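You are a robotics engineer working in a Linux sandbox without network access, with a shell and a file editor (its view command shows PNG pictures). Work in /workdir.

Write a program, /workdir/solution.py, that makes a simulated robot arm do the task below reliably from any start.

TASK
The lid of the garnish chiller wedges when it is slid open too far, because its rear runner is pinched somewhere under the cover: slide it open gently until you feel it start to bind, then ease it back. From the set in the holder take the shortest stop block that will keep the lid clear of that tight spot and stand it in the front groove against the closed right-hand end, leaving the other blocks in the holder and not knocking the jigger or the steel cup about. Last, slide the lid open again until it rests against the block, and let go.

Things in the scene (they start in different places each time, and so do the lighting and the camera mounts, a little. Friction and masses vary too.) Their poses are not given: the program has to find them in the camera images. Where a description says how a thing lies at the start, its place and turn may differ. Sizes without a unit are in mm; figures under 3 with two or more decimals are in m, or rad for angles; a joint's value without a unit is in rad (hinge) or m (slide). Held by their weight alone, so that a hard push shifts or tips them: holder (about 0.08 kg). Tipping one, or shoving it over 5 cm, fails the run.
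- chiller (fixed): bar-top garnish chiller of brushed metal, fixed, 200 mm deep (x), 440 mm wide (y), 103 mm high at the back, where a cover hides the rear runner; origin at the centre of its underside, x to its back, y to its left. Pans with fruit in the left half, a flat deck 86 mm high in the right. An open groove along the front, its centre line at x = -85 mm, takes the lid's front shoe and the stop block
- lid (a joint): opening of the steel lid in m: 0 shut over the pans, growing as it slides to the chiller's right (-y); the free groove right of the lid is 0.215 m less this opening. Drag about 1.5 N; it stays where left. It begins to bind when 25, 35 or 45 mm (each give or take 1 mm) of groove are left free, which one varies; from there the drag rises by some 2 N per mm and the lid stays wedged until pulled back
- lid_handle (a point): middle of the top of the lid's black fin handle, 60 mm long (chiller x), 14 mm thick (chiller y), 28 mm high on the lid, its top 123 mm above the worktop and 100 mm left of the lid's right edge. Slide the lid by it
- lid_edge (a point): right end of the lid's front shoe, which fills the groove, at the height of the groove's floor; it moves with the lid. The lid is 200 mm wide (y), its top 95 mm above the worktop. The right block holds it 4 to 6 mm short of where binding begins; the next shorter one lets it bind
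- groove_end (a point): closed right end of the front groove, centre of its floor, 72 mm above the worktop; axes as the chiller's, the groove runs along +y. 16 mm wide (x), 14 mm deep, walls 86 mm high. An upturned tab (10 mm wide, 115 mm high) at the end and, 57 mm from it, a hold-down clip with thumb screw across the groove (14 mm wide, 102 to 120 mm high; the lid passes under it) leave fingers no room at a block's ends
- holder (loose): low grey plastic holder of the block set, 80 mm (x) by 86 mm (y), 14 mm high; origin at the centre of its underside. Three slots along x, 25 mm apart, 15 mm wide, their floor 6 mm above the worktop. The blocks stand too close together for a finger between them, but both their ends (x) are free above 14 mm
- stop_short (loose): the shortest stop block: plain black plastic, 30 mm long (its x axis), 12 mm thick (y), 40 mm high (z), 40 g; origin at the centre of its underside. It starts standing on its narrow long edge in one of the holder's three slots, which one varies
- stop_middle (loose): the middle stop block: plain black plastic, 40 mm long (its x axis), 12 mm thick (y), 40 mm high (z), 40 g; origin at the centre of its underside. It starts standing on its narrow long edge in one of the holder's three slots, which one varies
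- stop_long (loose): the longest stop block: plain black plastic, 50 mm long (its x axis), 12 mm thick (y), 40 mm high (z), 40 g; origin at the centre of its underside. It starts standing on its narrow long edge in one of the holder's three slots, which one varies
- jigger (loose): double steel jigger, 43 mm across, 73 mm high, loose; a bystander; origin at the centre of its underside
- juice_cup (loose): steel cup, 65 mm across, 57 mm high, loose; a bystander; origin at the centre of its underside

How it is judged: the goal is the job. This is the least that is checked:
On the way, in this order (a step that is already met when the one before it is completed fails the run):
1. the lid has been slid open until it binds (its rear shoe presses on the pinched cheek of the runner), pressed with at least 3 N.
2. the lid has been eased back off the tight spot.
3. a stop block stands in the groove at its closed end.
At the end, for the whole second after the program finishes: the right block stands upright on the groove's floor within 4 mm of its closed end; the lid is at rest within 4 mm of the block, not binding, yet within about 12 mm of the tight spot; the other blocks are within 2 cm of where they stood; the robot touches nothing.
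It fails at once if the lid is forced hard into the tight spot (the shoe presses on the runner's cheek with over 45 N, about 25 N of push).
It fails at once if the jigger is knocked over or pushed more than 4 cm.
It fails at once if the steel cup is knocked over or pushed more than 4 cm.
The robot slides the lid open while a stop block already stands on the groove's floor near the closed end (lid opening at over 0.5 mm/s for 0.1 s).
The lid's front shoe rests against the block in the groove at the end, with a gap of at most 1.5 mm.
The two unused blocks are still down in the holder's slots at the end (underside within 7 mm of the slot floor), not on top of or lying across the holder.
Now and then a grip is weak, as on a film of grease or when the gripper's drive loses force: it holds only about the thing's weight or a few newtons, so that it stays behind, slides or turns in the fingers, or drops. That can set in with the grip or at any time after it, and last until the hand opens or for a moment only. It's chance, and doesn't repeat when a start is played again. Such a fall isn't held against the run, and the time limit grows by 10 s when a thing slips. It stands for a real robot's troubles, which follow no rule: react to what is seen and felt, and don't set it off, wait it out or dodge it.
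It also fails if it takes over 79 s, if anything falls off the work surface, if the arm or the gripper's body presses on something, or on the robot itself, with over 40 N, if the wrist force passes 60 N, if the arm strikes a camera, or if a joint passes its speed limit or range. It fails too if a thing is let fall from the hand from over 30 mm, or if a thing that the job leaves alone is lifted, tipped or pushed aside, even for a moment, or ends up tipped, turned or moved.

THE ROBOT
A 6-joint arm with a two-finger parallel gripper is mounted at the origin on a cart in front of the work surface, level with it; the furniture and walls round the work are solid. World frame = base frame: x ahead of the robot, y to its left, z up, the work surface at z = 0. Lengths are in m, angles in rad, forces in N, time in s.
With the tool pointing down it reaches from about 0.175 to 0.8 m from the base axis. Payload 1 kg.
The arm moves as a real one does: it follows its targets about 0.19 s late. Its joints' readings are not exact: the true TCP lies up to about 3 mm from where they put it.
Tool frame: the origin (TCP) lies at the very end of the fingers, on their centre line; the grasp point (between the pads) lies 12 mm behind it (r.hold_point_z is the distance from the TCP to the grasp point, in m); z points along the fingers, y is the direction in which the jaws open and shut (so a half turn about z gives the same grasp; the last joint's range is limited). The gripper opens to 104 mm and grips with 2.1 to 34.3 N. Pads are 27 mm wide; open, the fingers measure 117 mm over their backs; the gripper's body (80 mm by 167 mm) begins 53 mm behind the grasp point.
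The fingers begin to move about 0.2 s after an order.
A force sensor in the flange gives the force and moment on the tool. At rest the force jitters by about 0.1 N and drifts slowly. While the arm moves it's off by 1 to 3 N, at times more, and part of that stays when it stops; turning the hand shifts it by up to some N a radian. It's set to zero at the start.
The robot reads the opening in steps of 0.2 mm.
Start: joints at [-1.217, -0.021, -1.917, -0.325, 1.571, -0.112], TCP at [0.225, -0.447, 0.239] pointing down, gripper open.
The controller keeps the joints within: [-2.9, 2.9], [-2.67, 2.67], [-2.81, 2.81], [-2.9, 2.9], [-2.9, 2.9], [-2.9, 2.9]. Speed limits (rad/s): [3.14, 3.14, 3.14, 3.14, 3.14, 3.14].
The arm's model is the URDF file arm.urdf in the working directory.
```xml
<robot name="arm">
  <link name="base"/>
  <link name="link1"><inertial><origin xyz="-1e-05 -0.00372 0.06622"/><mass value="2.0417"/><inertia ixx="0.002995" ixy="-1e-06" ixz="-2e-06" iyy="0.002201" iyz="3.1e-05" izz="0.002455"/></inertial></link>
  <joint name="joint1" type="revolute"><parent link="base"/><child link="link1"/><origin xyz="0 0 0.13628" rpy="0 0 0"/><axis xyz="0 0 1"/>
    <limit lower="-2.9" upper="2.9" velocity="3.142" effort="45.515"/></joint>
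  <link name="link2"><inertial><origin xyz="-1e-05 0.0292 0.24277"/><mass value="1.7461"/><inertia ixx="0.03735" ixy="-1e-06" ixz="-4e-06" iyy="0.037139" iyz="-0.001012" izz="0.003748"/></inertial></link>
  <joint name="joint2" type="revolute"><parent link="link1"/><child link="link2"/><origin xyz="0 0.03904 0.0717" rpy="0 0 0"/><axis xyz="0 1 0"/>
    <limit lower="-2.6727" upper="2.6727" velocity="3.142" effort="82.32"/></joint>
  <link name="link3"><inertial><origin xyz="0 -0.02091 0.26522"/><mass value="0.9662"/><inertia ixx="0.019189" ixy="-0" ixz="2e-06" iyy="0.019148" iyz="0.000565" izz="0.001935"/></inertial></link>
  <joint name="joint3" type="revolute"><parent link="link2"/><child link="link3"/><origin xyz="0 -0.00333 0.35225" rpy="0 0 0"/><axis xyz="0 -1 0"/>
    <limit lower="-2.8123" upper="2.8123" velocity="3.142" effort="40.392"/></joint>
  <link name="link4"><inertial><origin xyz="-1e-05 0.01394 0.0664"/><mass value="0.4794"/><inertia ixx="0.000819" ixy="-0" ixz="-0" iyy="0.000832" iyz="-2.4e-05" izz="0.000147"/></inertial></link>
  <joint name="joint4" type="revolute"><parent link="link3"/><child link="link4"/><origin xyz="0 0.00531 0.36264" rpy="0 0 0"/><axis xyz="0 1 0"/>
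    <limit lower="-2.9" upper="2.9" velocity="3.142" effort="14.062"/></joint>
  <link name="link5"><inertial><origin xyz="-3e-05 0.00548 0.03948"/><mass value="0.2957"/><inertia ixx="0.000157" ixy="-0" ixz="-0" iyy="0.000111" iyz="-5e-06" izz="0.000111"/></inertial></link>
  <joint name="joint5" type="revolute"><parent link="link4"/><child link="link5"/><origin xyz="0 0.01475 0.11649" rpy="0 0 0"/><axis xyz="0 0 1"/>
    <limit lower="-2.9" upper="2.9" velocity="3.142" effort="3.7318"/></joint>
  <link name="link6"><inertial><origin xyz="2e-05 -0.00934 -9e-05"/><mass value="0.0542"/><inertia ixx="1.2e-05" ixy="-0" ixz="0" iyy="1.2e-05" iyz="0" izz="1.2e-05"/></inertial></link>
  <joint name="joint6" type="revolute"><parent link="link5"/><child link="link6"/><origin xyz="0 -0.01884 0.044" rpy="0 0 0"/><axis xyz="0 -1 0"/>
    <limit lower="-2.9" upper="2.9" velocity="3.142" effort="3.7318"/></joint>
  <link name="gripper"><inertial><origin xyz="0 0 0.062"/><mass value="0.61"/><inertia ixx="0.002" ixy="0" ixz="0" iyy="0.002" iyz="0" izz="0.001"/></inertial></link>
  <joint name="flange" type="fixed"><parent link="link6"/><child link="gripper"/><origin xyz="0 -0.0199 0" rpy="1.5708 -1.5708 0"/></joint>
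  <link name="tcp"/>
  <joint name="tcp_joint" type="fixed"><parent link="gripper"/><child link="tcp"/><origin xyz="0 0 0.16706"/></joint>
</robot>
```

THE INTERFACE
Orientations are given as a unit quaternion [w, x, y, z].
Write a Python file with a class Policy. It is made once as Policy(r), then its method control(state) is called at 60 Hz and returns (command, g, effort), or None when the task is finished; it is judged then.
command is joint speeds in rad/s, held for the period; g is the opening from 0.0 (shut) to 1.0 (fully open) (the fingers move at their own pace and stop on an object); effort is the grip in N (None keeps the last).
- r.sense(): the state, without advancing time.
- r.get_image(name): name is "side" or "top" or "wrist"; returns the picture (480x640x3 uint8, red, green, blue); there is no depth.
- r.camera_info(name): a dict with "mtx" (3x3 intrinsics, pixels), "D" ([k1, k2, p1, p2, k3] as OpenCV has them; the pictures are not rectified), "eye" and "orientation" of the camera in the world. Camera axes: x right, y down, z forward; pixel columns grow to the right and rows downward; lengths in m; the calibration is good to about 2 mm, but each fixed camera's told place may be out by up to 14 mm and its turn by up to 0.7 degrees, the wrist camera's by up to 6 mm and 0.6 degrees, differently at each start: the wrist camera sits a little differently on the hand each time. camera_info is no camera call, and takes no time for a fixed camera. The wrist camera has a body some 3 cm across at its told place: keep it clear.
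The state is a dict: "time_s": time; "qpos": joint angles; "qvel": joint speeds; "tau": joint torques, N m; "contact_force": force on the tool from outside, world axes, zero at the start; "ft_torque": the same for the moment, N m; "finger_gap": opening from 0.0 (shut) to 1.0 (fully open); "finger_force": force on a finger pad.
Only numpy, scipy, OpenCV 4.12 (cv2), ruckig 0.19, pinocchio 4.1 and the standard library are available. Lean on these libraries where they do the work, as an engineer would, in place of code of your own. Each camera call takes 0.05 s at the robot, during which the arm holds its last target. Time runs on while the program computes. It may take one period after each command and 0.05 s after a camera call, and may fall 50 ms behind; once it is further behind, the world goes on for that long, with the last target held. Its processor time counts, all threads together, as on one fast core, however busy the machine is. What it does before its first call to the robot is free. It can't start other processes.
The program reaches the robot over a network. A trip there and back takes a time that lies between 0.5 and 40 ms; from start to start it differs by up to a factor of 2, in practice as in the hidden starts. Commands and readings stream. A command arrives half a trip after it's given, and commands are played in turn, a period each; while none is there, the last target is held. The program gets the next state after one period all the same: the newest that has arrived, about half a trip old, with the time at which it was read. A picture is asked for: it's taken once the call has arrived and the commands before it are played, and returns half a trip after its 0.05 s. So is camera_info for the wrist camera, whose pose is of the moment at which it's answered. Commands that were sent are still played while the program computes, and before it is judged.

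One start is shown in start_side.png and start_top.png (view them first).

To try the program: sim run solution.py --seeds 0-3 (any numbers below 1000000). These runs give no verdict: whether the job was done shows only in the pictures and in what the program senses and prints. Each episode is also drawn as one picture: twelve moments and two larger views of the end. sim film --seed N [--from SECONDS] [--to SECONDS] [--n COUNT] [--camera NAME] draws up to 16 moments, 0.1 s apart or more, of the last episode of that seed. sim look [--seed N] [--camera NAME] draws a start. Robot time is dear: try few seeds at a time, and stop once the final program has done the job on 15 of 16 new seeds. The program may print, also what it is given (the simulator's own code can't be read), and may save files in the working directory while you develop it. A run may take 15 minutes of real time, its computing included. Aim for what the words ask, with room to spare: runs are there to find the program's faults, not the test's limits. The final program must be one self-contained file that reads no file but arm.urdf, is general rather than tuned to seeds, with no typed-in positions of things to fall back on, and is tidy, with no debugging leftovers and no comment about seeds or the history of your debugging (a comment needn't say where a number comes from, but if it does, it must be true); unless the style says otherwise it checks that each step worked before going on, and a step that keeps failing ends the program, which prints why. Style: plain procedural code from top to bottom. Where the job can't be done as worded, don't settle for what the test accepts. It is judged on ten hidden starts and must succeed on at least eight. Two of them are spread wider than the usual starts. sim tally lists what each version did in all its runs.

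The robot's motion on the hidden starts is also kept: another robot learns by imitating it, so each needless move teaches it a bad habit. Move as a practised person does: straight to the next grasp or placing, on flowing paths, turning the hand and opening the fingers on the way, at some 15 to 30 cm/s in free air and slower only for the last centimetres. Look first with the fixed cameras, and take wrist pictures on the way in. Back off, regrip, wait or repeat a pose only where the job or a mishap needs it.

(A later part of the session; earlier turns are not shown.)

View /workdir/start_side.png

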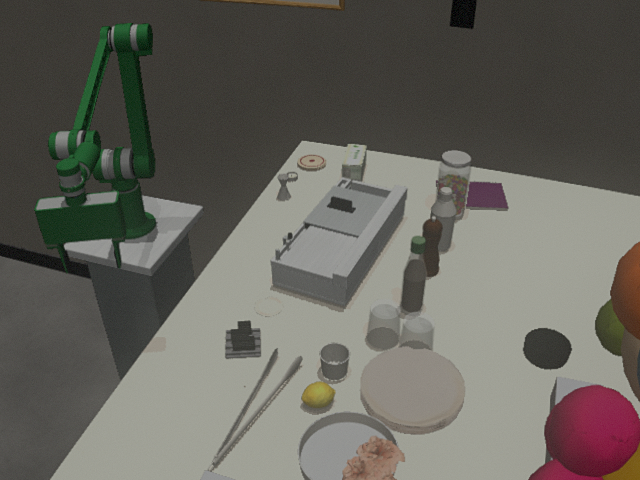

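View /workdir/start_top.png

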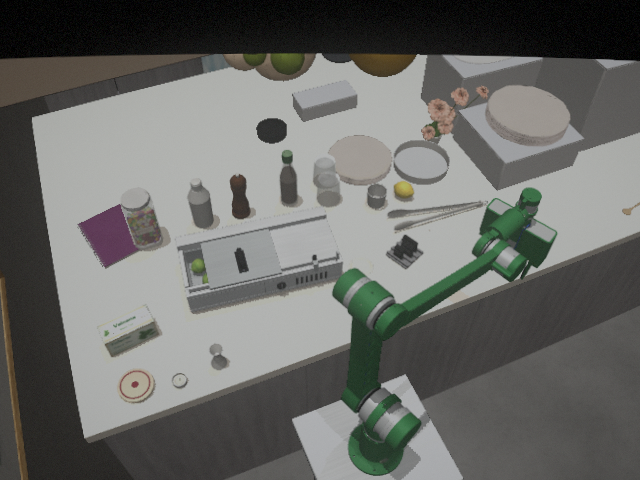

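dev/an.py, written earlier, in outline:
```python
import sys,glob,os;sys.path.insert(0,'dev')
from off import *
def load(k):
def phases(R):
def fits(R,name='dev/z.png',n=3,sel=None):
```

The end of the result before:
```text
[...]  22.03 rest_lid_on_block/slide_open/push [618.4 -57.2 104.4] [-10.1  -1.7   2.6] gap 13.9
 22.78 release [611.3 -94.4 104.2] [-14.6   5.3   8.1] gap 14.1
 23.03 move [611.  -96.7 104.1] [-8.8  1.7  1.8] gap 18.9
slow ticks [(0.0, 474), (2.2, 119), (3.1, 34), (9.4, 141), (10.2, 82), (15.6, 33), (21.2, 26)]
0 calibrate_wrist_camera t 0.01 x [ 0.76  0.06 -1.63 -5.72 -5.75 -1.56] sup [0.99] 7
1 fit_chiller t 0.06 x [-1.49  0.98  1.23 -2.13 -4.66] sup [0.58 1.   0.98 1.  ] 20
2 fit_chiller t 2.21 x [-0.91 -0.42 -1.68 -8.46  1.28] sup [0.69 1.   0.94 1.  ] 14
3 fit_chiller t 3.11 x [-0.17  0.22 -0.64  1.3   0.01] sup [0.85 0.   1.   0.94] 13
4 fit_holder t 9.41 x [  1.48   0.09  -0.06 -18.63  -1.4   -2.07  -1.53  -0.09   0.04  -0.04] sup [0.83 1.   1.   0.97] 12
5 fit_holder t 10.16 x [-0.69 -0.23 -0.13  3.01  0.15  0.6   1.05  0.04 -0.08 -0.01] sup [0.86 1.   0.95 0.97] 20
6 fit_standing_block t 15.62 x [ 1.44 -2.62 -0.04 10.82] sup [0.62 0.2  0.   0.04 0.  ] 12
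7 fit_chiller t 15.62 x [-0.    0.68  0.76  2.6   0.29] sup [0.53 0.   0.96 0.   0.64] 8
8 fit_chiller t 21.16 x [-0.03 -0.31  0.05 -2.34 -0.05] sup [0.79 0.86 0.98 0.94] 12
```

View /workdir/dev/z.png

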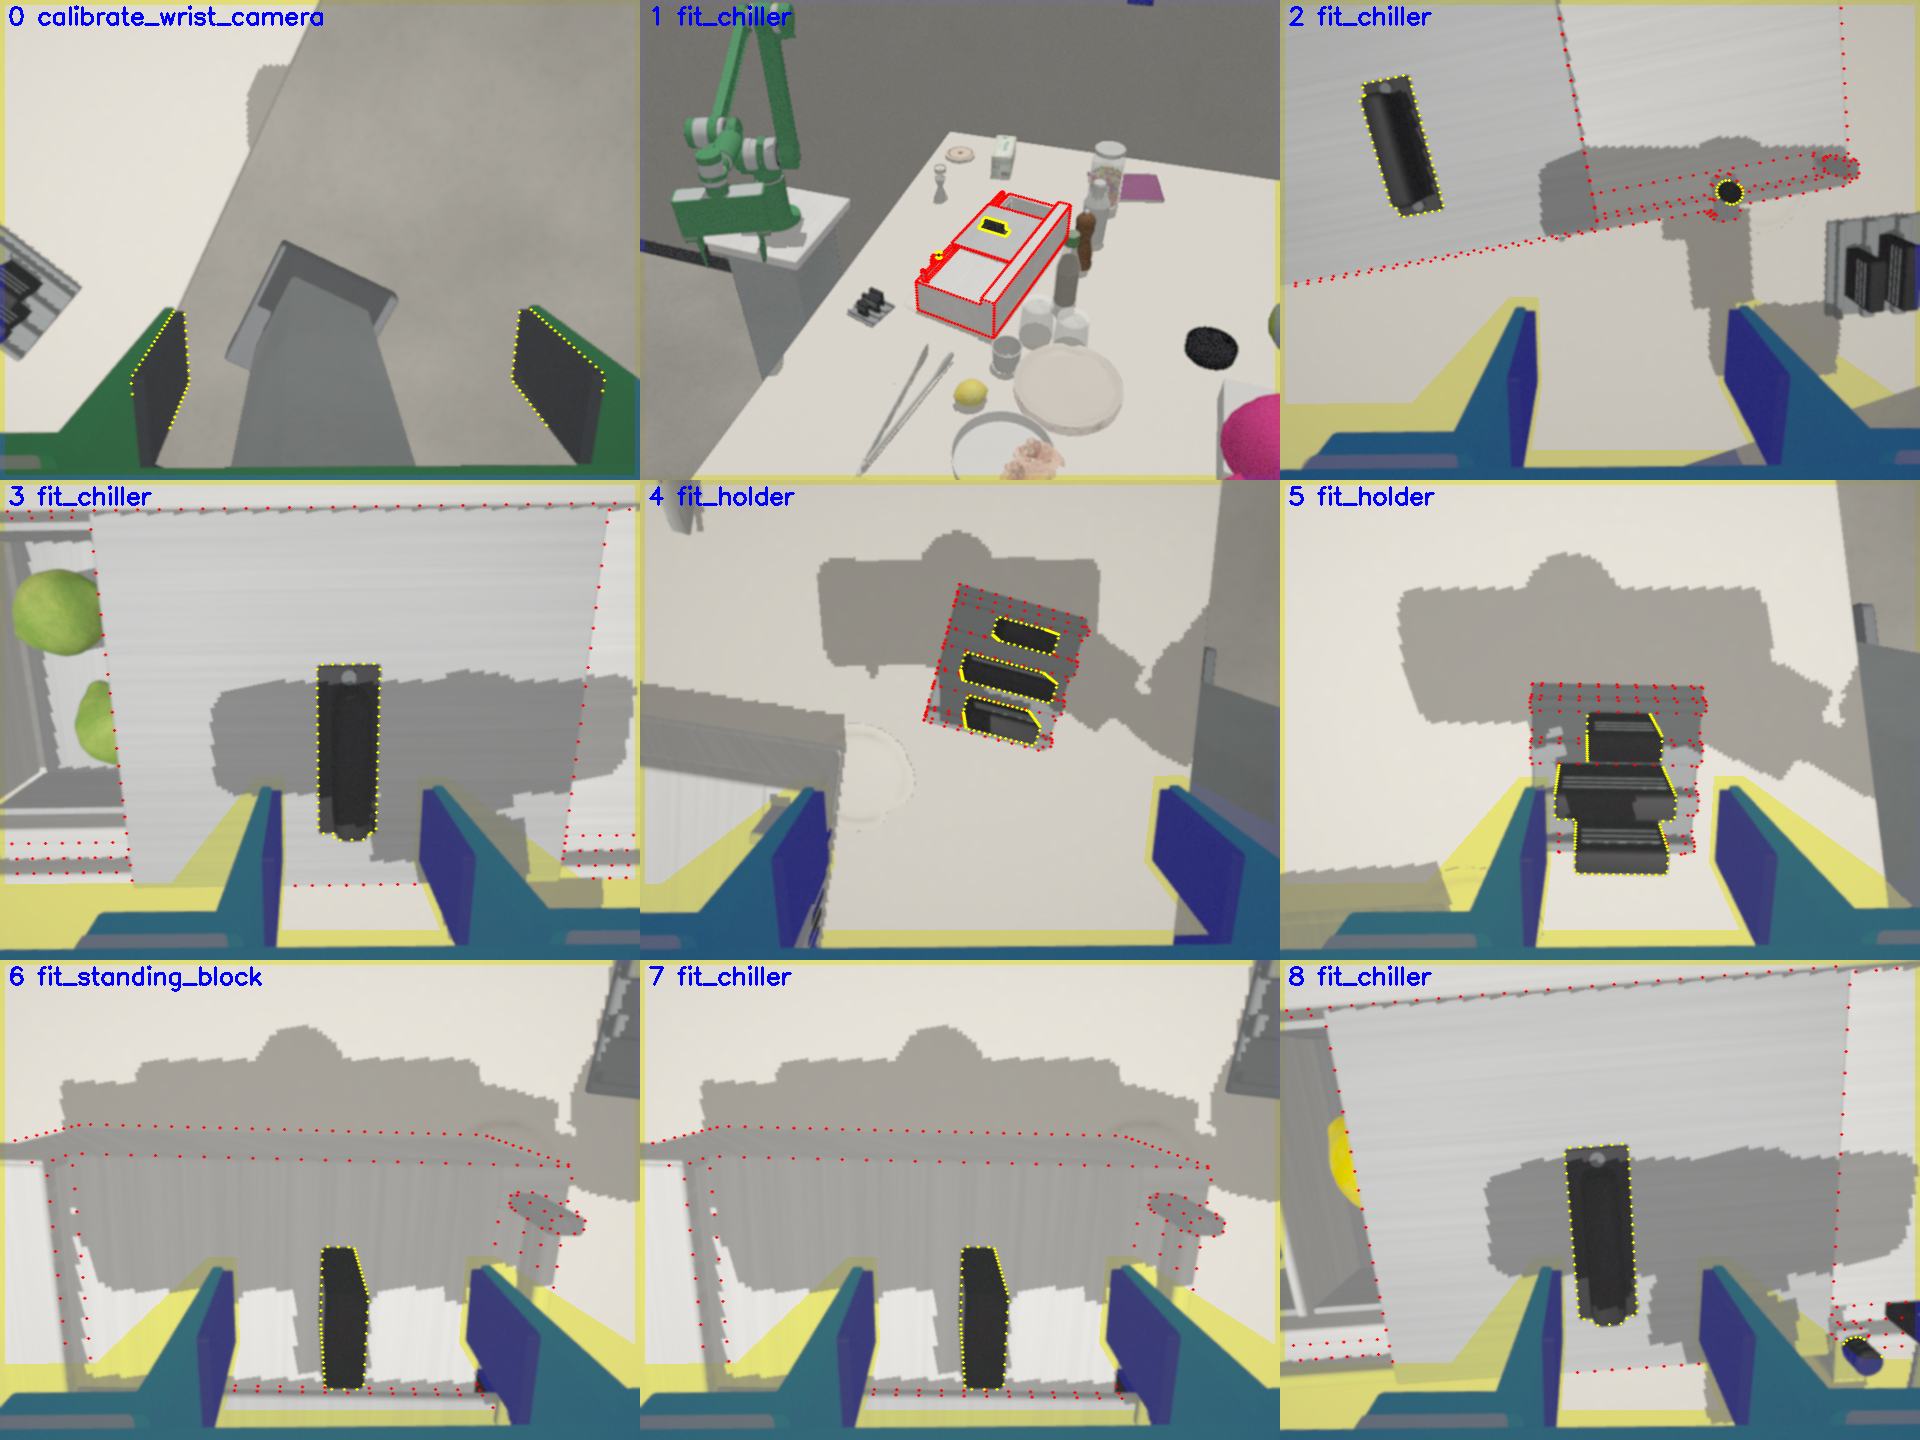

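```bash
cd /workdir; python3 dev/an.py -1 5.9 8.8 5;echo; python3 dev/an.py -1 9.4 11.6 6; echo; python3 dev/an.py -1 12.9 20.2 5; echo; python3 dev/an.py -1 21.9 24 4
```

View /workdir/pics/film_6_0.png

```text
  5.92 [-29.1 -72.6 103.7] ref [-30.2 -76.9 103.2] F [-1.6 -1.8  2.8] gap 13.9 10.0 push
  6.01 [-29.1 -74.3 103.7] ref [-30.2 -78.6 103.2] F [-2.1 -1.5  2.5] gap 13.9 10.0 push
  6.09 [-29.1 -76.  103.7] ref [-30.2 -80.3 103.2] F [-1.7 -1.7  2.1] gap 13.9 10.0 push
  6.17 [-29.1 -77.6 103.7] ref [-30.2 -81.9 103.2] F [-2.1 -1.9  2.6] gap 13.9 10.0 push
  6.26 [-29.1 -79.3 103.7] ref [-30.2 -83.6 103.2] F [-2.2 -2.2  2.3] gap 13.9 10.0 push
  6.34 [-29.1 -80.7 103.7] ref [-30.2 -85.3 103.2] F [-2.  -1.2  2.3] gap 13.9 10.0 push
  6.42 [-29.1 -81.4 103.7] ref [-30.2 -86.9 103.2] F [-2.1  0.4  1.9] gap 13.9 10.0 push
  6.51 [-29.1 -81.9 103.7] ref [-30.2 -88.6 103.2] F [-2.4  1.4  2.4] gap 14.1 10.0 push
  6.59 [-29.1 -82.3 103.7] ref [-30.2 -90.3 103.2] F [-1.9  3.   2. ] gap 14.1 10.0 move
  6.67 [-29.1 -82.7 103.7] ref [-29.6 -91.  103.2] F [-2.   4.   2.9] gap 14.1 10.0 move
  6.76 [-29.1 -83.  103.7] ref [-28.6 -88.1 103.2] F [-2.8  4.9  3.2] gap 14.1 10.0 move
  6.84 [-29.1 -83.1 103.7] ref [-28.5 -79.9 103.2] F [-2.9  5.   2.8] gap 14.1 10.0 move
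  6.92 [-29.1 -83.1 103.7] ref [-29.3 -67.6 103.2] F [-2.7  1.   1.6] gap 14.1 10.0 move
  7.01 [-29.2 -82.9 103.7] ref [-30.4 -53.8 103.2] F [-2.1 -5.   1.2] gap 14.1 10.0 move
  7.09 [-29.3 -79.6 103.7] ref [-31.2 -41.4 103.2] F [-0.1 -8.5 -0.1] gap 14.1 10.0 move
  7.17 [-29.3 -67.1 103.7] ref [-31.2 -33.1 103.2] F [ 3.  -5.7 -2.8] gap 14.1 10.0 move
  7.26 [-29.3 -55.9 103.7] ref [-30.3 -29.8 103.2] F [ 4.  -5.4 -4. ] gap 14.1 10.0 move
  7.34 [-29.3 -47.2 103.7] ref [-30.  -29.4 103.2] F [ 4.5 -6.  -2.6] gap 14.1 10.0 move
  7.42 [-29.3 -41.9 103.7] ref [-30.  -29.4 103.2] F [ 1.9 -5.4 -1.8] gap 14.1 10.0 move
  7.51 [-29.3 -39.4 103.7] ref [-30.  -29.4 103.2] F [ 0.9 -5.4 -1.2] gap 14.1 10.0 move
  7.59 [-29.3 -38.3 103.7] ref [-30.  -29.4 103.2] F [ 0.7 -5.7 -0.7] gap 14.1 10.0 move
  7.67 [-29.3 -37.8 103.7] ref [-30.  -29.4 103.2] F [ 0.3 -5.7 -0.5] gap 14.1 10.0 release
  7.76 [-29.3 -37.7 103.7] ref [-30.  -29.4 103.2] F [ 0.4 -5.4 -0.6] gap 14.1 10.0 release
  7.84 [-29.3 -37.6 103.7] ref [-30.  -29.4 103.2] F [ 0.5 -5.7 -0.4] gap 14.1 10.0 release
  7.92 [-31.9 -35.5 101. ] ref [-30.  -29.4 103.4] F [-8.2 -3.4  0.3] gap 25.7 0.0 rise
  8.01 [-32.  -33.6 101. ] ref [-30.  -29.4 106.4] F [-8.2 -4.6  0. ] gap 40.4 0.0 rise
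  8.09 [-32.  -31.9 101.2] ref [-30.  -29.4 115.7] F [-8.1 -3.9  0.3] gap 43.4 0.0 rise
  8.18 [-32.3 -30.5 103.4] ref [-30.  -29.4 130.3] F [-8.5 -3.7 -0.7] gap 43.8 0.0 rise
  8.26 [-31.6 -29.4 111.8] ref [-30.4 -29.9 145.7] F [-7.  -4.3 -0.8] gap 44.0 0.0 swoop
  8.34 [-30.9 -28.7 124.5] ref [-33.  -33.9 157.4] F [-8.3 -4.7  0.9] gap 44.0 0.0 swoop
  8.43 [-31.2 -28.3 138. ] ref [-39.8 -43.9 162.6] F [-7.7 -4.4  0.3] gap 46.1 0.0 swoop
  8.51 [-33.5 -31.4 149.7] ref [-50.9 -60.4 163.3] F [-8.2 -1.6 -0.6] gap 64.0 0.0 swoop
  8.59 [-38.1 -40.1 158.3] ref [-64.9 -82.2 163.3] F [-6.7 -2.5 -0.6] gap 86.9 0.0 swoop
  8.68 [-47.4 -54.5 161.7] ref [ -79.8 -105.9  163.3] F [-5.7 -2.8 -1. ] gap 101.0 0.0 swoop
  8.76 [-59.4 -73.5 163. ] ref [ -94.7 -129.8  163.3] F [-3.1  0.   0.4] gap 103.4 0.0 swoop

  9.41 [-169.6 -252.7  163.9] ref [-190.3 -280.   154.2] F [ 3.8 -1.5  2.3] gap 104.0 0.0 swoop
  9.62 [-186.4 -276.5  157.8] ref [-191.3 -281.1  139.5] F [ 7.4 -1.5  0.8] gap 104.0 0.0 swoop
  9.72 [-188.2 -279.7  152. ] ref [-191.7 -281.3  119.4] F [ 5.8 -2.1  0.1] gap 104.0 0.0 swoop
  9.82 [-189.5 -281.1  138. ] ref [-192.  -285.4  101.2] F [ 7.  -1.8  0.5] gap 88.4 0.0 swoop
  9.93 [-190.1 -282.3  120.7] ref [-191.4 -294.    88.9] F [ 6.2 -1.6 -0.5] gap 62.5 0.0 swoop
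 10.03 [-189.7 -285.4  104.9] ref [-190.9 -302.3   80.6] F [ 5.8 -0.4 -1.6] gap 55.0 0.0 swoop
 10.12 [-189.7 -292.9   92.8] ref [-190.7 -305.9   73.6] F [ 6.8 -1.6 -0.7] gap 54.1 0.0 swoop
 10.28 [-190.9 -303.7   79.1] ref [-190.8 -306.2   62.2] F [ 5.8 -4.3  0. ] gap 54.1 0.0 swoop
 10.38 [-190.  -305.9   72.2] ref [-191.  -306.2   46. ] F [ 6.5 -2.7  0.5] gap 54.1 0.0 swoop
 10.48 [-190.  -306.7   60.6] ref [-191.2 -306.3   32.4] F [ 7.5 -2.6  0.9] gap 54.1 0.0 swoop
 10.58 [-190.4 -306.9   46.8] ref [-191.4 -306.4   27.4] F [ 6.8 -2.9  0.9] gap 54.1 0.0 swoop
 10.68 [-191.  -306.8   36.1] ref [-191.4 -306.4   27.1] F [ 7.5 -2.6  1.1] gap 54.1 0.0 swoop
 10.78 [-191.1 -306.8   30.8] ref [-191.4 -306.4   27.1] F [ 6.2 -3.3  0.4] gap 54.1 0.0 swoop
 10.88 [-191.1 -306.7   28.7] ref [-191.4 -306.4   27.1] F [ 6.6 -2.6  1. ] gap 54.1 0.0 grip
 10.98 [-191.1 -306.7   27.9] ref [-191.4 -306.4   27.1] F [ 7.  -2.5  0.4] gap 54.1 0.0 grip
 11.08 [-191.1 -306.7   27.5] ref [-191.4 -306.4   27.1] F [ 6.9 -2.8  0.1] gap 46.1 0.0 grip
 11.18 [-191.1 -306.6   27.4] ref [-191.4 -306.4   27.1] F [ 6.6 -2.4  0.2] gap 29.9 15.0 grip
 11.28 [-191.1 -306.6   27.4] ref [-191.4 -306.4   28.4] F [ 6.3 -2.6  0.8] gap 29.9 15.0 rise
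 11.38 [-191.2 -306.6   27.4] ref [-191.4 -306.4   37.2] F [ 6.7 -3.   0.6] gap 29.9 15.0 rise
 11.48 [-192.3 -305.9   29.5] ref [-191.4 -306.4   55.3] F [ 6.8 -2.5 -1.9] gap 29.9 15.0 rise
 11.58 [-193.2 -305.4   38.9] ref [-191.4 -306.4   77.1] F [ 6.3 -2.4 -1.8] gap 29.9 15.0 rise

 12.93 [ -67.9 -210.7  160.8] ref [ -34.5 -185.5  156.8] F [-4.8 -2.  -0.6] gap 29.9 15.0 swoop
 13.02 [ -53.  -197.6  160. ] ref [ -28.9 -182.1  148. ] F [-4.8 -4.2 -0.7] gap 29.9 15.0 swoop
 13.10 [ -41.8 -188.5  156.4] ref [ -26.9 -180.1  137.3] F [-6.7 -1.8 -0.5] gap 29.9 15.0 swoop
 13.18 [ -34.7 -182.9  149.3] ref [ -26.2 -178.9  127. ] F [-7.6 -2.8  0.7] gap 29.9 15.0 swoop
 13.27 [ -30.7 -179.5  140.2] ref [ -25.6 -177.9  118.9] F [-8.8 -2.9 -0.1] gap 29.9 15.0 swoop
 13.35 [ -27.7 -177.8  131.7] ref [ -25.1 -176.9  116.3] F [-7.2 -3.8  0.4] gap 29.9 15.0 push
 13.43 [ -25.9 -177.1  124.8] ref [ -24.7 -176.3  116.1] F [-8.8 -3.5  0.5] gap 29.9 15.0 push
 13.52 [ -25.2 -176.6  120.3] ref [ -24.6 -176.1  114.1] F [-8.6 -3.2  0.1] gap 29.9 15.0 push
 13.60 [ -24.5 -176.3  117.9] ref [ -24.5 -176.   111. ] F [-8.2 -4.1 -0.2] gap 29.9 15.0 push
 13.68 [ -24.2 -176.1  115.4] ref [ -24.5 -176.   109.2] F [-7.6 -3.7  0.2] gap 29.9 15.0 push
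 13.77 [ -24.3 -176.   112.7] ref [ -24.5 -176.   107.5] F [-8.1 -4.   0.7] gap 29.9 15.0 push
 13.85 [ -24.3 -176.   110.5] ref [ -24.5 -176.   105.9] F [-8.2 -3.9  0.3] gap 29.9 15.0 push
 13.93 [ -24.3 -176.   108.6] ref [ -24.5 -176.   104.2] F [-8.4 -3.9  0.5] gap 29.9 15.0 push
 14.02 [ -23.9 -176.1  107.4] ref [ -24.5 -176.   102.5] F [-10.1  -3.7   4.9] gap 29.9 15.0 release
 14.10 [ -23.  -176.2  107.4] ref [ -24.8 -176.4  102.2] F [-12.4  -3.1   8.2] gap 29.9 15.0 release
 14.18 [ -22.4 -176.3  107.4] ref [ -25.1 -177.   105. ] F [-12.4  -3.    8.9] gap 29.9 15.0 release
 14.27 [ -23.3 -176.3  105.9] ref [ -25.4 -177.6  107.3] F [-8.3 -4.8  0. ] gap 34.7 0.0 move
 14.35 [ -24.7 -176.2  104.4] ref [ -25.5 -177.6  106.6] F [-7.8 -4.1  0.5] gap 54.3 0.0 move
 14.43 [ -25.3 -176.4  104. ] ref [ -25.4 -177.6  106.2] F [-7.6 -4.3 -0.3] gap 70.3 0.0 move
 14.52 [ -25.4 -176.7  104.2] ref [ -25.4 -177.5  106.2] F [-7.9 -3.5  0.6] gap 73.3 0.0 move
 14.60 [ -25.4 -177.   104.6] ref [ -25.4 -177.5  106.2] F [-7.6 -3.1  0.4] gap 73.9 0.0 move
 14.68 [ -25.4 -177.1  104.6] ref [ -25.3 -177.4  106.2] F [-7.3 -2.8  0.2] gap 73.9 0.0 move
 14.77 [ -25.4 -177.1  104.7] ref [ -25.3 -177.3  106.2] F [-6.3 -1.7  1.3] gap 73.9 0.0 move
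 14.85 [ -25.4 -177.1  104.7] ref [ -25.3 -177.3  106.2] F [-6.  -1.7 -0.4] gap 74.1 0.0 move
 14.93 [ -25.4 -177.2  104.6] ref [ -25.2 -177.2  106.2] F [-4.1 -1.1 -0.2] gap 74.1 0.0 move
 15.02 [ -25.5 -177.3  104.6] ref [ -25.2 -177.2  106.2] F [-3.2 -1.5 -1. ] gap 74.1 0.0 move
 15.10 [ -25.6 -177.8  104.6] ref [ -25.2 -177.1  106.2] F [-1.5  1.2  1.1] gap 74.1 0.0 move
 15.18 [ -25.6 -177.8  104.6] ref [ -25.1 -177.1  106.2] F [0.6 1.3 0.1] gap 74.1 0.0 move
 15.27 [ -25.6 -177.9  104.6] ref [ -25.1 -177.   106.2] F [ 2.5  0.1 -0.2] gap 74.1 0.0 move
 15.35 [ -25.6 -177.9  104.6] ref [ -25.1 -177.   106.2] F [ 4.2 -1.2 -0.7] gap 74.1 0.0 move
 15.43 [ -25.6 -177.9  104.6] ref [ -25.  -176.9  106.2] F [ 5.2 -1.  -0.1] gap 74.1 0.0 move
 15.52 [ -25.6 -177.9  104.6] ref [ -25.  -176.9  106.2] F [ 4.8 -1.9  0.2] gap 74.1 0.0 move
 15.60 [ -25.6 -177.9  104.6] ref [ -25.  -176.9  106.2] F [ 6.5 -2.3  0.3] gap 74.1 0.0 move
 15.74 [ -25.7 -177.8  104.6] ref [ -24.6 -176.6  106.2] F [ 6.9 -1.6  0.2] gap 74.1 0.0 move
 15.82 [ -25.6 -177.6  104.6] ref [ -23.  -175.8  106.2] F [ 6.4 -1.7 -0.2] gap 74.1 0.0 move
 15.91 [ -25.4 -177.4  104.9] ref [ -22.4 -175.4  106.2] F [ 6.1 -1.2 -0.5] gap 74.1 0.0 move
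 15.99 [ -24.  -177.4  106.4] ref [ -22.4 -175.4  106.2] F [ 5.6 -1.9  0.2] gap 74.1 0.0 grip
 16.07 [ -23.  -177.2  107.2] ref [ -22.4 -175.4  106.2] F [ 5.9 -2.   0.2] gap 74.1 0.0 grip
 16.16 [ -22.7 -176.7  107. ] ref [ -22.4 -175.4  106.2] F [ 5.8 -1.8 -0.2] gap 74.1 0.0 grip
 16.24 [ -22.5 -176.2  106.8] ref [ -22.4 -175.4  106.2] F [ 5.8 -2.3  0. ] gap 69.3 0.0 grip
 16.32 [ -22.4 -175.8  106.5] ref [ -22.4 -175.4  106.2] F [ 5.7 -2.2  0.2] gap 49.7 0.0 grip
 16.41 [ -22.3 -175.5  106.4] ref [ -22.4 -175.4  106.2] F [ 5.5 -2.4  0.2] gap 26.5 0.0 grip
 16.49 [ -22.2 -175.4  106.3] ref [ -22.4 -175.4  106.2] F [ 5.6 -2.4  0.4] gap 12.0 15.0 grip
 16.57 [ -22.2 -175.4  106.3] ref [ -22.4 -175.4  106.9] F [ 5.1 -2.   0.5] gap 12.0 15.0 rise
 16.66 [ -22.2 -175.4  106.3] ref [ -22.4 -175.4  110.5] F [ 5.8 -2.2  0.2] gap 12.0 15.0 move
 16.74 [ -22.4 -175.4  106.3] ref [ -23.2 -175.4  113.6] F [ 6.2 -2.2 -0.1] gap 12.0 15.0 move
 16.82 [ -23.1 -175.3  107.5] ref [ -27.6 -175.5  114. ] F [ 6.3 -1.8 -0.4] gap 12.0 15.0 move
 16.91 [ -23.2 -175.3  111. ] ref [ -37.3 -175.7  114. ] F [ 7.2 -2.2 -0.6] gap 12.0 15.0 move
 16.99 [ -27.  -175.   113.4] ref [ -50.5 -175.9  114. ] F [ 7.  -2.4 -0.3] gap 12.0 15.0 move
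 17.07 [ -35.  -174.3  113.9] ref [ -64.3 -176.1  114. ] F [ 7.3 -2.3  0.2] gap 12.0 15.0 move
 17.16 [ -45.8 -173.5  114.2] ref [ -75.8 -176.2  114. ] F [ 6.  -1.2  0.5] gap 12.0 15.0 move
 17.24 [ -57.5 -173.1  114.3] ref [ -82.4 -176.4  114. ] F [ 6.7 -2.4 -0. ] gap 12.0 15.0 move
 17.32 [ -68.2 -173.7  114.4] ref [ -84.4 -176.4  114. ] F [ 5.5 -1.7 -0.7] gap 12.0 15.0 move
 17.41 [ -75.8 -174.5  114.4] ref [ -84.6 -176.4  114. ] F [ 6.3 -1.9 -1.1] gap 12.0 15.0 move
 17.49 [ -80.1 -175.4  114.3] ref [ -84.6 -176.4  114. ] F [ 6.4 -2.3 -1. ] gap 12.0 15.0 move
 17.57 [ -82.3 -176.1  114.2] ref [ -84.6 -176.4  114. ] F [ 5.9 -1.7 -1. ] gap 12.0 15.0 move
 17.66 [ -83.5 -176.9  114.1] ref [ -84.6 -176.4  113.9] F [ 6.  -1.5 -0.6] gap 12.0 15.0 push
 17.74 [ -84.  -177.2  114.1] ref [ -84.6 -176.4  111.9] F [ 5.9 -1.9 -0.4] gap 12.0 15.0 push
 17.82 [ -84.1 -177.   113.9] ref [ -84.6 -176.4  107.1] F [ 6.6 -2.  -0.4] gap 12.0 15.0 push
 17.91 [ -83.8 -176.9  113.2] ref [ -84.6 -176.4  102.6] F [ 6.1 -1.5 -0.2] gap 12.0 15.0 push
 17.99 [ -83.9 -176.6  109.7] ref [ -84.6 -176.4   99.5] F [ 5.8 -1.6  0.1] gap 12.0 15.0 push
 18.07 [ -84.2 -176.4  105.4] ref [ -84.6 -176.4   97.3] F [ 6.2 -1.4  0.3] gap 12.0 15.0 push
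 18.16 [ -84.3 -176.4  101.8] ref [ -84.6 -176.4   95.6] F [ 6.  -2.2 -0.3] gap 12.0 15.0 push
 18.24 [ -84.4 -176.4   99.1] ref [ -84.6 -176.4   94. ] F [ 5.6 -2.8 -0.6] gap 12.0 15.0 push
 18.32 [ -84.3 -176.4   96.9] ref [ -84.6 -176.4   92.3] F [ 6.4 -2.2  0.4] gap 12.0 15.0 push
 18.41 [ -84.3 -176.4   95. ] ref [ -84.6 -176.4   90.6] F [ 6.1 -2.3  0.5] gap 12.0 15.0 push
 18.49 [ -84.3 -176.4   93.2] ref [ -84.6 -176.4   89. ] F [ 6.2 -2.1  0.3] gap 12.0 15.0 push
 18.57 [ -84.  -176.4   92.2] ref [ -84.6 -176.4   87.4] F [ 1.2 -1.1  7.5] gap 12.0 15.0 put_in_groove
 18.66 [ -83.1 -176.5   92.1] ref [ -84.6 -176.4   87.7] F [-1.3 -0.7 10.6] gap 12.0 15.0 put_in_groove
 18.74 [ -82.6 -176.5   92.1] ref [ -84.6 -176.4   90.8] F [-2.8 -0.9 13.4] gap 12.0 15.0 put_in_groove
 18.82 [ -82.6 -176.5   92.1] ref [ -84.6 -176.4   92.6] F [-1.9 -1.  12.2] gap 12.0 15.0 put_in_groove
 18.91 [ -82.8 -176.5   92.2] ref [ -84.6 -176.5   92.7] F [ 6.3 -2.2  4.9] gap 12.0 15.0 push
 18.99 [ -83.  -176.5   92.2] ref [ -84.6 -178.4   92.7] F [ 8.  -2.8  3. ] gap 12.0 15.0 push
 19.07 [ -83.5 -176.5   92.2] ref [ -84.4 -182.4   92.7] F [ 7.9 -2.8  2.9] gap 12.0 15.0 push
 19.16 [ -83.7 -176.5   92.2] ref [ -84.3 -186.    92.7] F [ 7.7 -2.3  2.7] gap 12.0 15.0 push
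 19.24 [ -83.7 -177.    92.3] ref [ -84.3 -187.9   92.7] F [6.  2.5 3.6] gap 12.0 15.0 push
 19.32 [ -84.5 -181.4   92.2] ref [ -84.2 -189.5   92.7] F [ 6.3 -0.4  1. ] gap 12.0 15.0 release
 19.41 [ -84.9 -185.    92.2] ref [ -83.9 -189.8   92.7] F [ 5.7 -1.1  0.8] gap 12.0 15.0 release
 19.49 [ -84.8 -187.5   92.2] ref [ -84.1 -187.    92.7] F [ 6.7 -0.4  0.5] gap 12.0 15.0 release
 19.57 [ -85.  -189.4   92.1] ref [ -84.6 -183.1   92.7] F [ 6.6 -1.2 -0. ] gap 19.8 0.0 rise
 19.66 [ -85.3 -190.9   92. ] ref [ -85.  -180.9   94.8] F [ 5.5 -1.8  0.1] gap 38.1 0.0 rise
 19.74 [ -84.8 -187.9   92.3] ref [ -85.  -181.2  102.8] F [ 5.6 -2.4 -0.1] gap 43.0 0.0 rise
 19.82 [ -85.  -184.7   94.6] ref [ -84.8 -181.9  116.7] F [ 5.8 -2.7 -0.8] gap 43.8 0.0 rise
 19.91 [ -86.  -181.7  100.4] ref [ -84.7 -182.6  132.4] F [ 5.8 -2.7 -1.1] gap 44.0 0.0 swoop
 19.99 [ -85.3 -180.6  111.8] ref [ -83.5 -181.8  145.4] F [ 6.8 -1.9 -0.4] gap 44.0 0.0 swoop
 20.07 [ -84.6 -181.3  125.2] ref [ -79.8 -176.5  152. ] F [ 6.5 -1.5 -1.2] gap 44.0 0.0 swoop
 20.16 [ -83.  -181.9  137.3] ref [ -75.2 -166.   153.3] F [ 6.1 -3.3  0.2] gap 44.0 0.0 swoop

 21.93 [-29.6 -37.1 104.8] ref [-30.  -37.4 104. ] F [-7.9 -3.7  1.1] gap 24.0 0.0 grip
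 22.00 [-29.6 -37.4 104.7] ref [-30.  -37.4 104. ] F [-9.2 -4.   2.1] gap 13.9 10.0 grip
 22.07 [-29.6 -37.4 104.7] ref [-30.  -37.5 104. ] F [-9.3 -3.8  2.8] gap 13.9 10.0 push
 22.13 [-29.6 -37.4 104.6] ref [-30.  -38.7 104. ] F [-9.3 -4.2  2.2] gap 13.9 10.0 push
 22.20 [-29.6 -37.4 104.6] ref [-30.  -42.6 104. ] F [-9.8 -3.8  3. ] gap 13.9 10.0 push
 22.27 [-29.6 -37.4 104.6] ref [-30.  -49.6 104. ] F [-10.4  -3.    4.3] gap 13.9 10.0 push
 22.33 [-29.5 -38.4 104.6] ref [-30.  -58.3 104. ] F [-13.6  -0.4   8.2] gap 13.9 10.0 push
 22.40 [-29.5 -42.5 104.6] ref [-30.  -67.2 104. ] F [-15.5  -0.6   8.3] gap 13.9 10.0 push
 22.47 [-29.5 -48.7 104.6] ref [-30. -75. 104.] F [-16.3  -0.9   8.3] gap 13.9 10.0 push
 22.53 [-29.5 -56.2 104.6] ref [-30. -80. 104.] F [-16.   -1.2   8.8] gap 13.9 10.0 push
 22.60 [-29.5 -63.8 104.6] ref [-30.  -82.5 104. ] F [-17.5  -1.7   9.5] gap 13.9 10.0 push
 22.67 [-29.5 -70.4 104.6] ref [-30.  -83.9 104. ] F [-16.3  -2.4   9.1] gap 13.9 10.0 push
 22.73 [-29.5 -75.1 104.6] ref [-30.  -85.3 104. ] F [-16.6  -1.6   9.5] gap 13.9 10.0 push
 22.80 [-29.4 -75.3 104.5] ref [-30.  -86.5 104. ] F [-15.4   3.4   8.3] gap 14.1 10.0 release
 22.87 [-29.4 -75.3 104.5] ref [-29.6 -87.  104. ] F [-14.5   5.6   8.4] gap 14.1 10.0 release
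 22.93 [-29.4 -75.3 104.4] ref [-29.6 -85.4 104. ] F [-15.5   6.5   8.5] gap 14.1 10.0 release
 23.00 [-29.4 -75.5 104.4] ref [-29.8 -82.  104. ] F [-13.7   5.1   5.8] gap 14.5 4.3 release
 23.07 [-29.4 -81.  104.3] ref [-30.2 -78.5 104.2] F [-9.1 -3.8  1.6] gap 25.9 0.0 move
 23.13 [-29.7 -84.1 103.8] ref [-30.7 -76.1 106.1] F [-7.7 -3.1  0.5] gap 39.0 0.0 move
 23.20 [-29.7 -83.3 103.7] ref [-30.8 -75.9 111.9] F [-8.9 -2.8  0.2] gap 42.9 0.0 move
 23.27 [-30.6 -81.8 103.6] ref [-30.6 -76.8 121.5] F [-8.2 -4.2 -0.4] gap 43.6 0.0 move
 23.33 [-31.8 -79.6 105.9] ref [-30.4 -77.8 132.7] F [-8.  -3.7 -0.6] gap 44.0 0.0 move
 23.40 [-32.2 -78.2 112. ] ref [-30.3 -78.8 143.1] F [-8.1 -4.  -0.4] gap 44.0 0.0 move
 23.47 [-31.4 -76.5 121.5] ref [-30.1 -79.8 150.4] F [-8.  -5.  -0.5] gap 44.0 0.0 move
 23.53 [-30.8 -77.2 131.2] ref [-29.9 -80.8 153.5] F [-8.  -2.7 -1.2] gap 44.0 0.0 move
 23.60 [-30.3 -77.8 139.7] ref [-29.9 -81.1 154. ] F [-7.2 -3.6  0.1] gap 44.0 0.0 move
 23.67 [-29.9 -77.9 145.9] ref [-29.9 -81.1 154. ] F [-9.6 -3.8 -0.4] gap 44.0 0.0 move
 23.73 [-29.9 -78.6 149.5] ref [-29.9 -81.1 154. ] F [-8.2 -4.1  0.1] gap 44.0 0.0 move
 23.80 [-30.  -79.3 151.3] ref [-29.9 -81.1 154. ] F [-7.6 -3.5 -0.3] gap 44.0 0.0 move
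```

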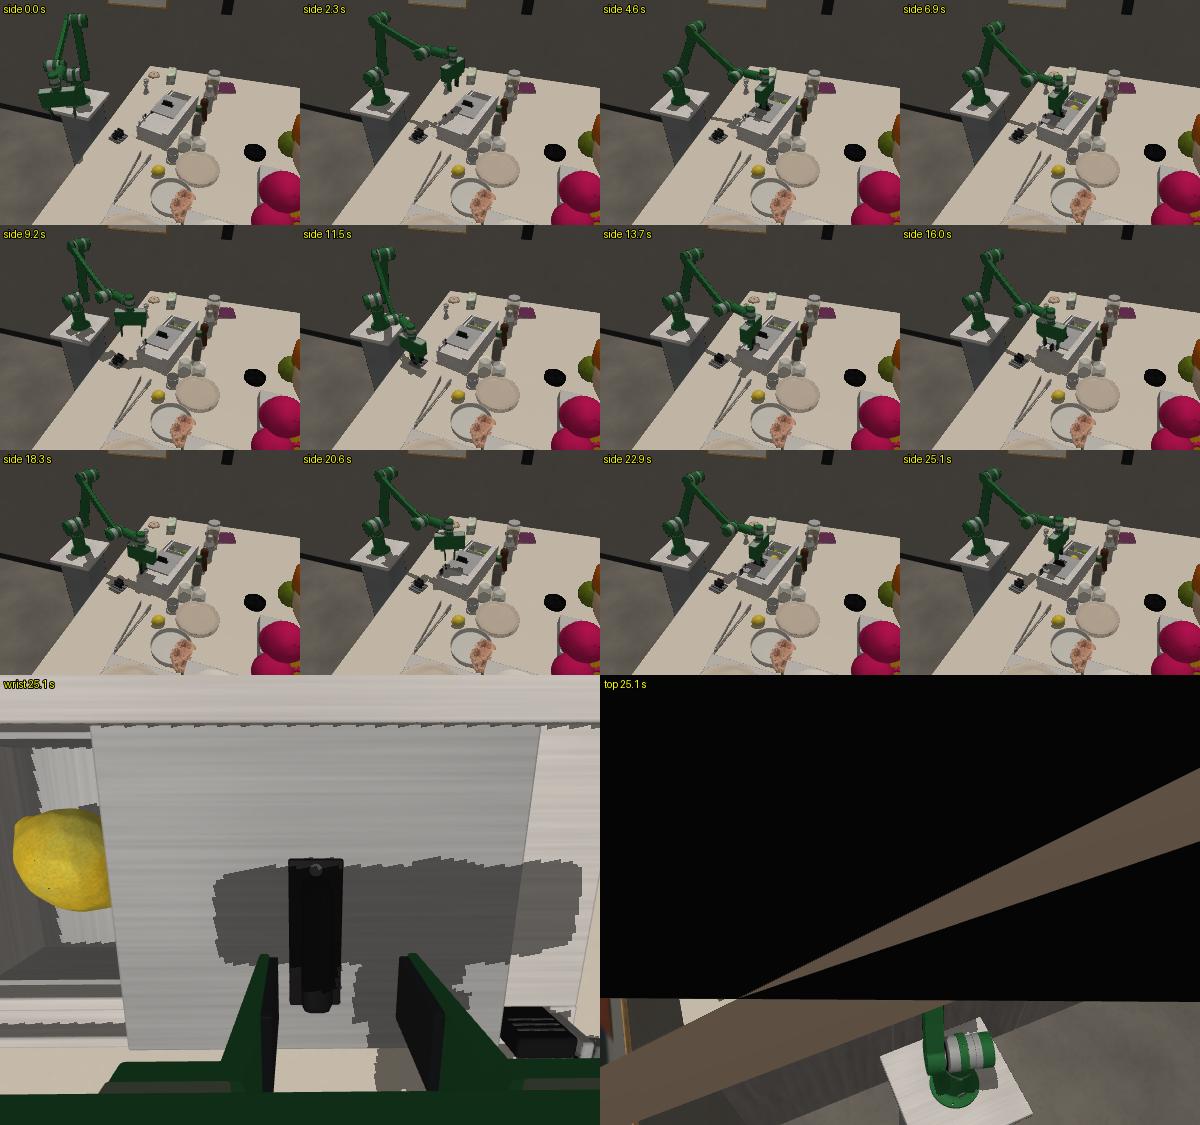

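```bash
cd /workdir; python3 - <<'E'
import sys;sys.path.insert(0,'dev')
from an import *
R=load('-1');f=R['fits'][5];cam,im,a,b=R['pics'][f['pic']];v=S.make_view(im,S.make_lens(R[cam]),f['T'])
for sh,T in f['scene'][1:]:
    side=np.sign(S.local(T,v.T[:3,3])[1]);z=np.arange(-2,21,.5)
    uv=S.project(v,S.apply(T,np.c_[0*z,0*z+side*6,z]*1e-3)).astype(np.float32)
    print(side,np.c_[z,cv2.remap(v.image,uv[None],None,1)[0].mean(1)].T.round(0).astype(int)[1])
print(z)
E
```

```text
-1.0 [19 21 25 29 32 35 36 38 39 37 35 33 34 34 35 36 37 39 38 36 34 33 33 34 35 37 39 39 36 34 31 27 23 19 17 15 14 14 14 14 14 14 14 14 14 14]
-1.0 [13 14 14 16 19 25 31 37 42 40 39 33 28 25 23 27 31 36 40 41 38 33 28 23 24 25 34 43 54 61 62 54 41 30 20 16 13 13 13 13 14 14 15 17 18 20]
-1.0 [14 15 18 20 25 30 35 38 42 40 37 34 30 28 30 33 37 42 43 42 40 35 29 29 30 33 37 39 39 39 33 28 24 19 17 15 14 14 13 13 13 13 13 13 14 14]
[-2.  -1.5 -1.  -0.5  0.   0.5  1.   1.5  2.   2.5  3.   3.5  4.   4.5  5.   5.5  6.   6.5  7.   7.5  8.   8.5  9.   9.5 10.  10.5 11.  11.5 12.  12.5 13.  13.5 14.  14.5 15.  15.5 16.  16.5 17.
 17.5 18.  18.5 19.  19.5 20.  20.5]
```

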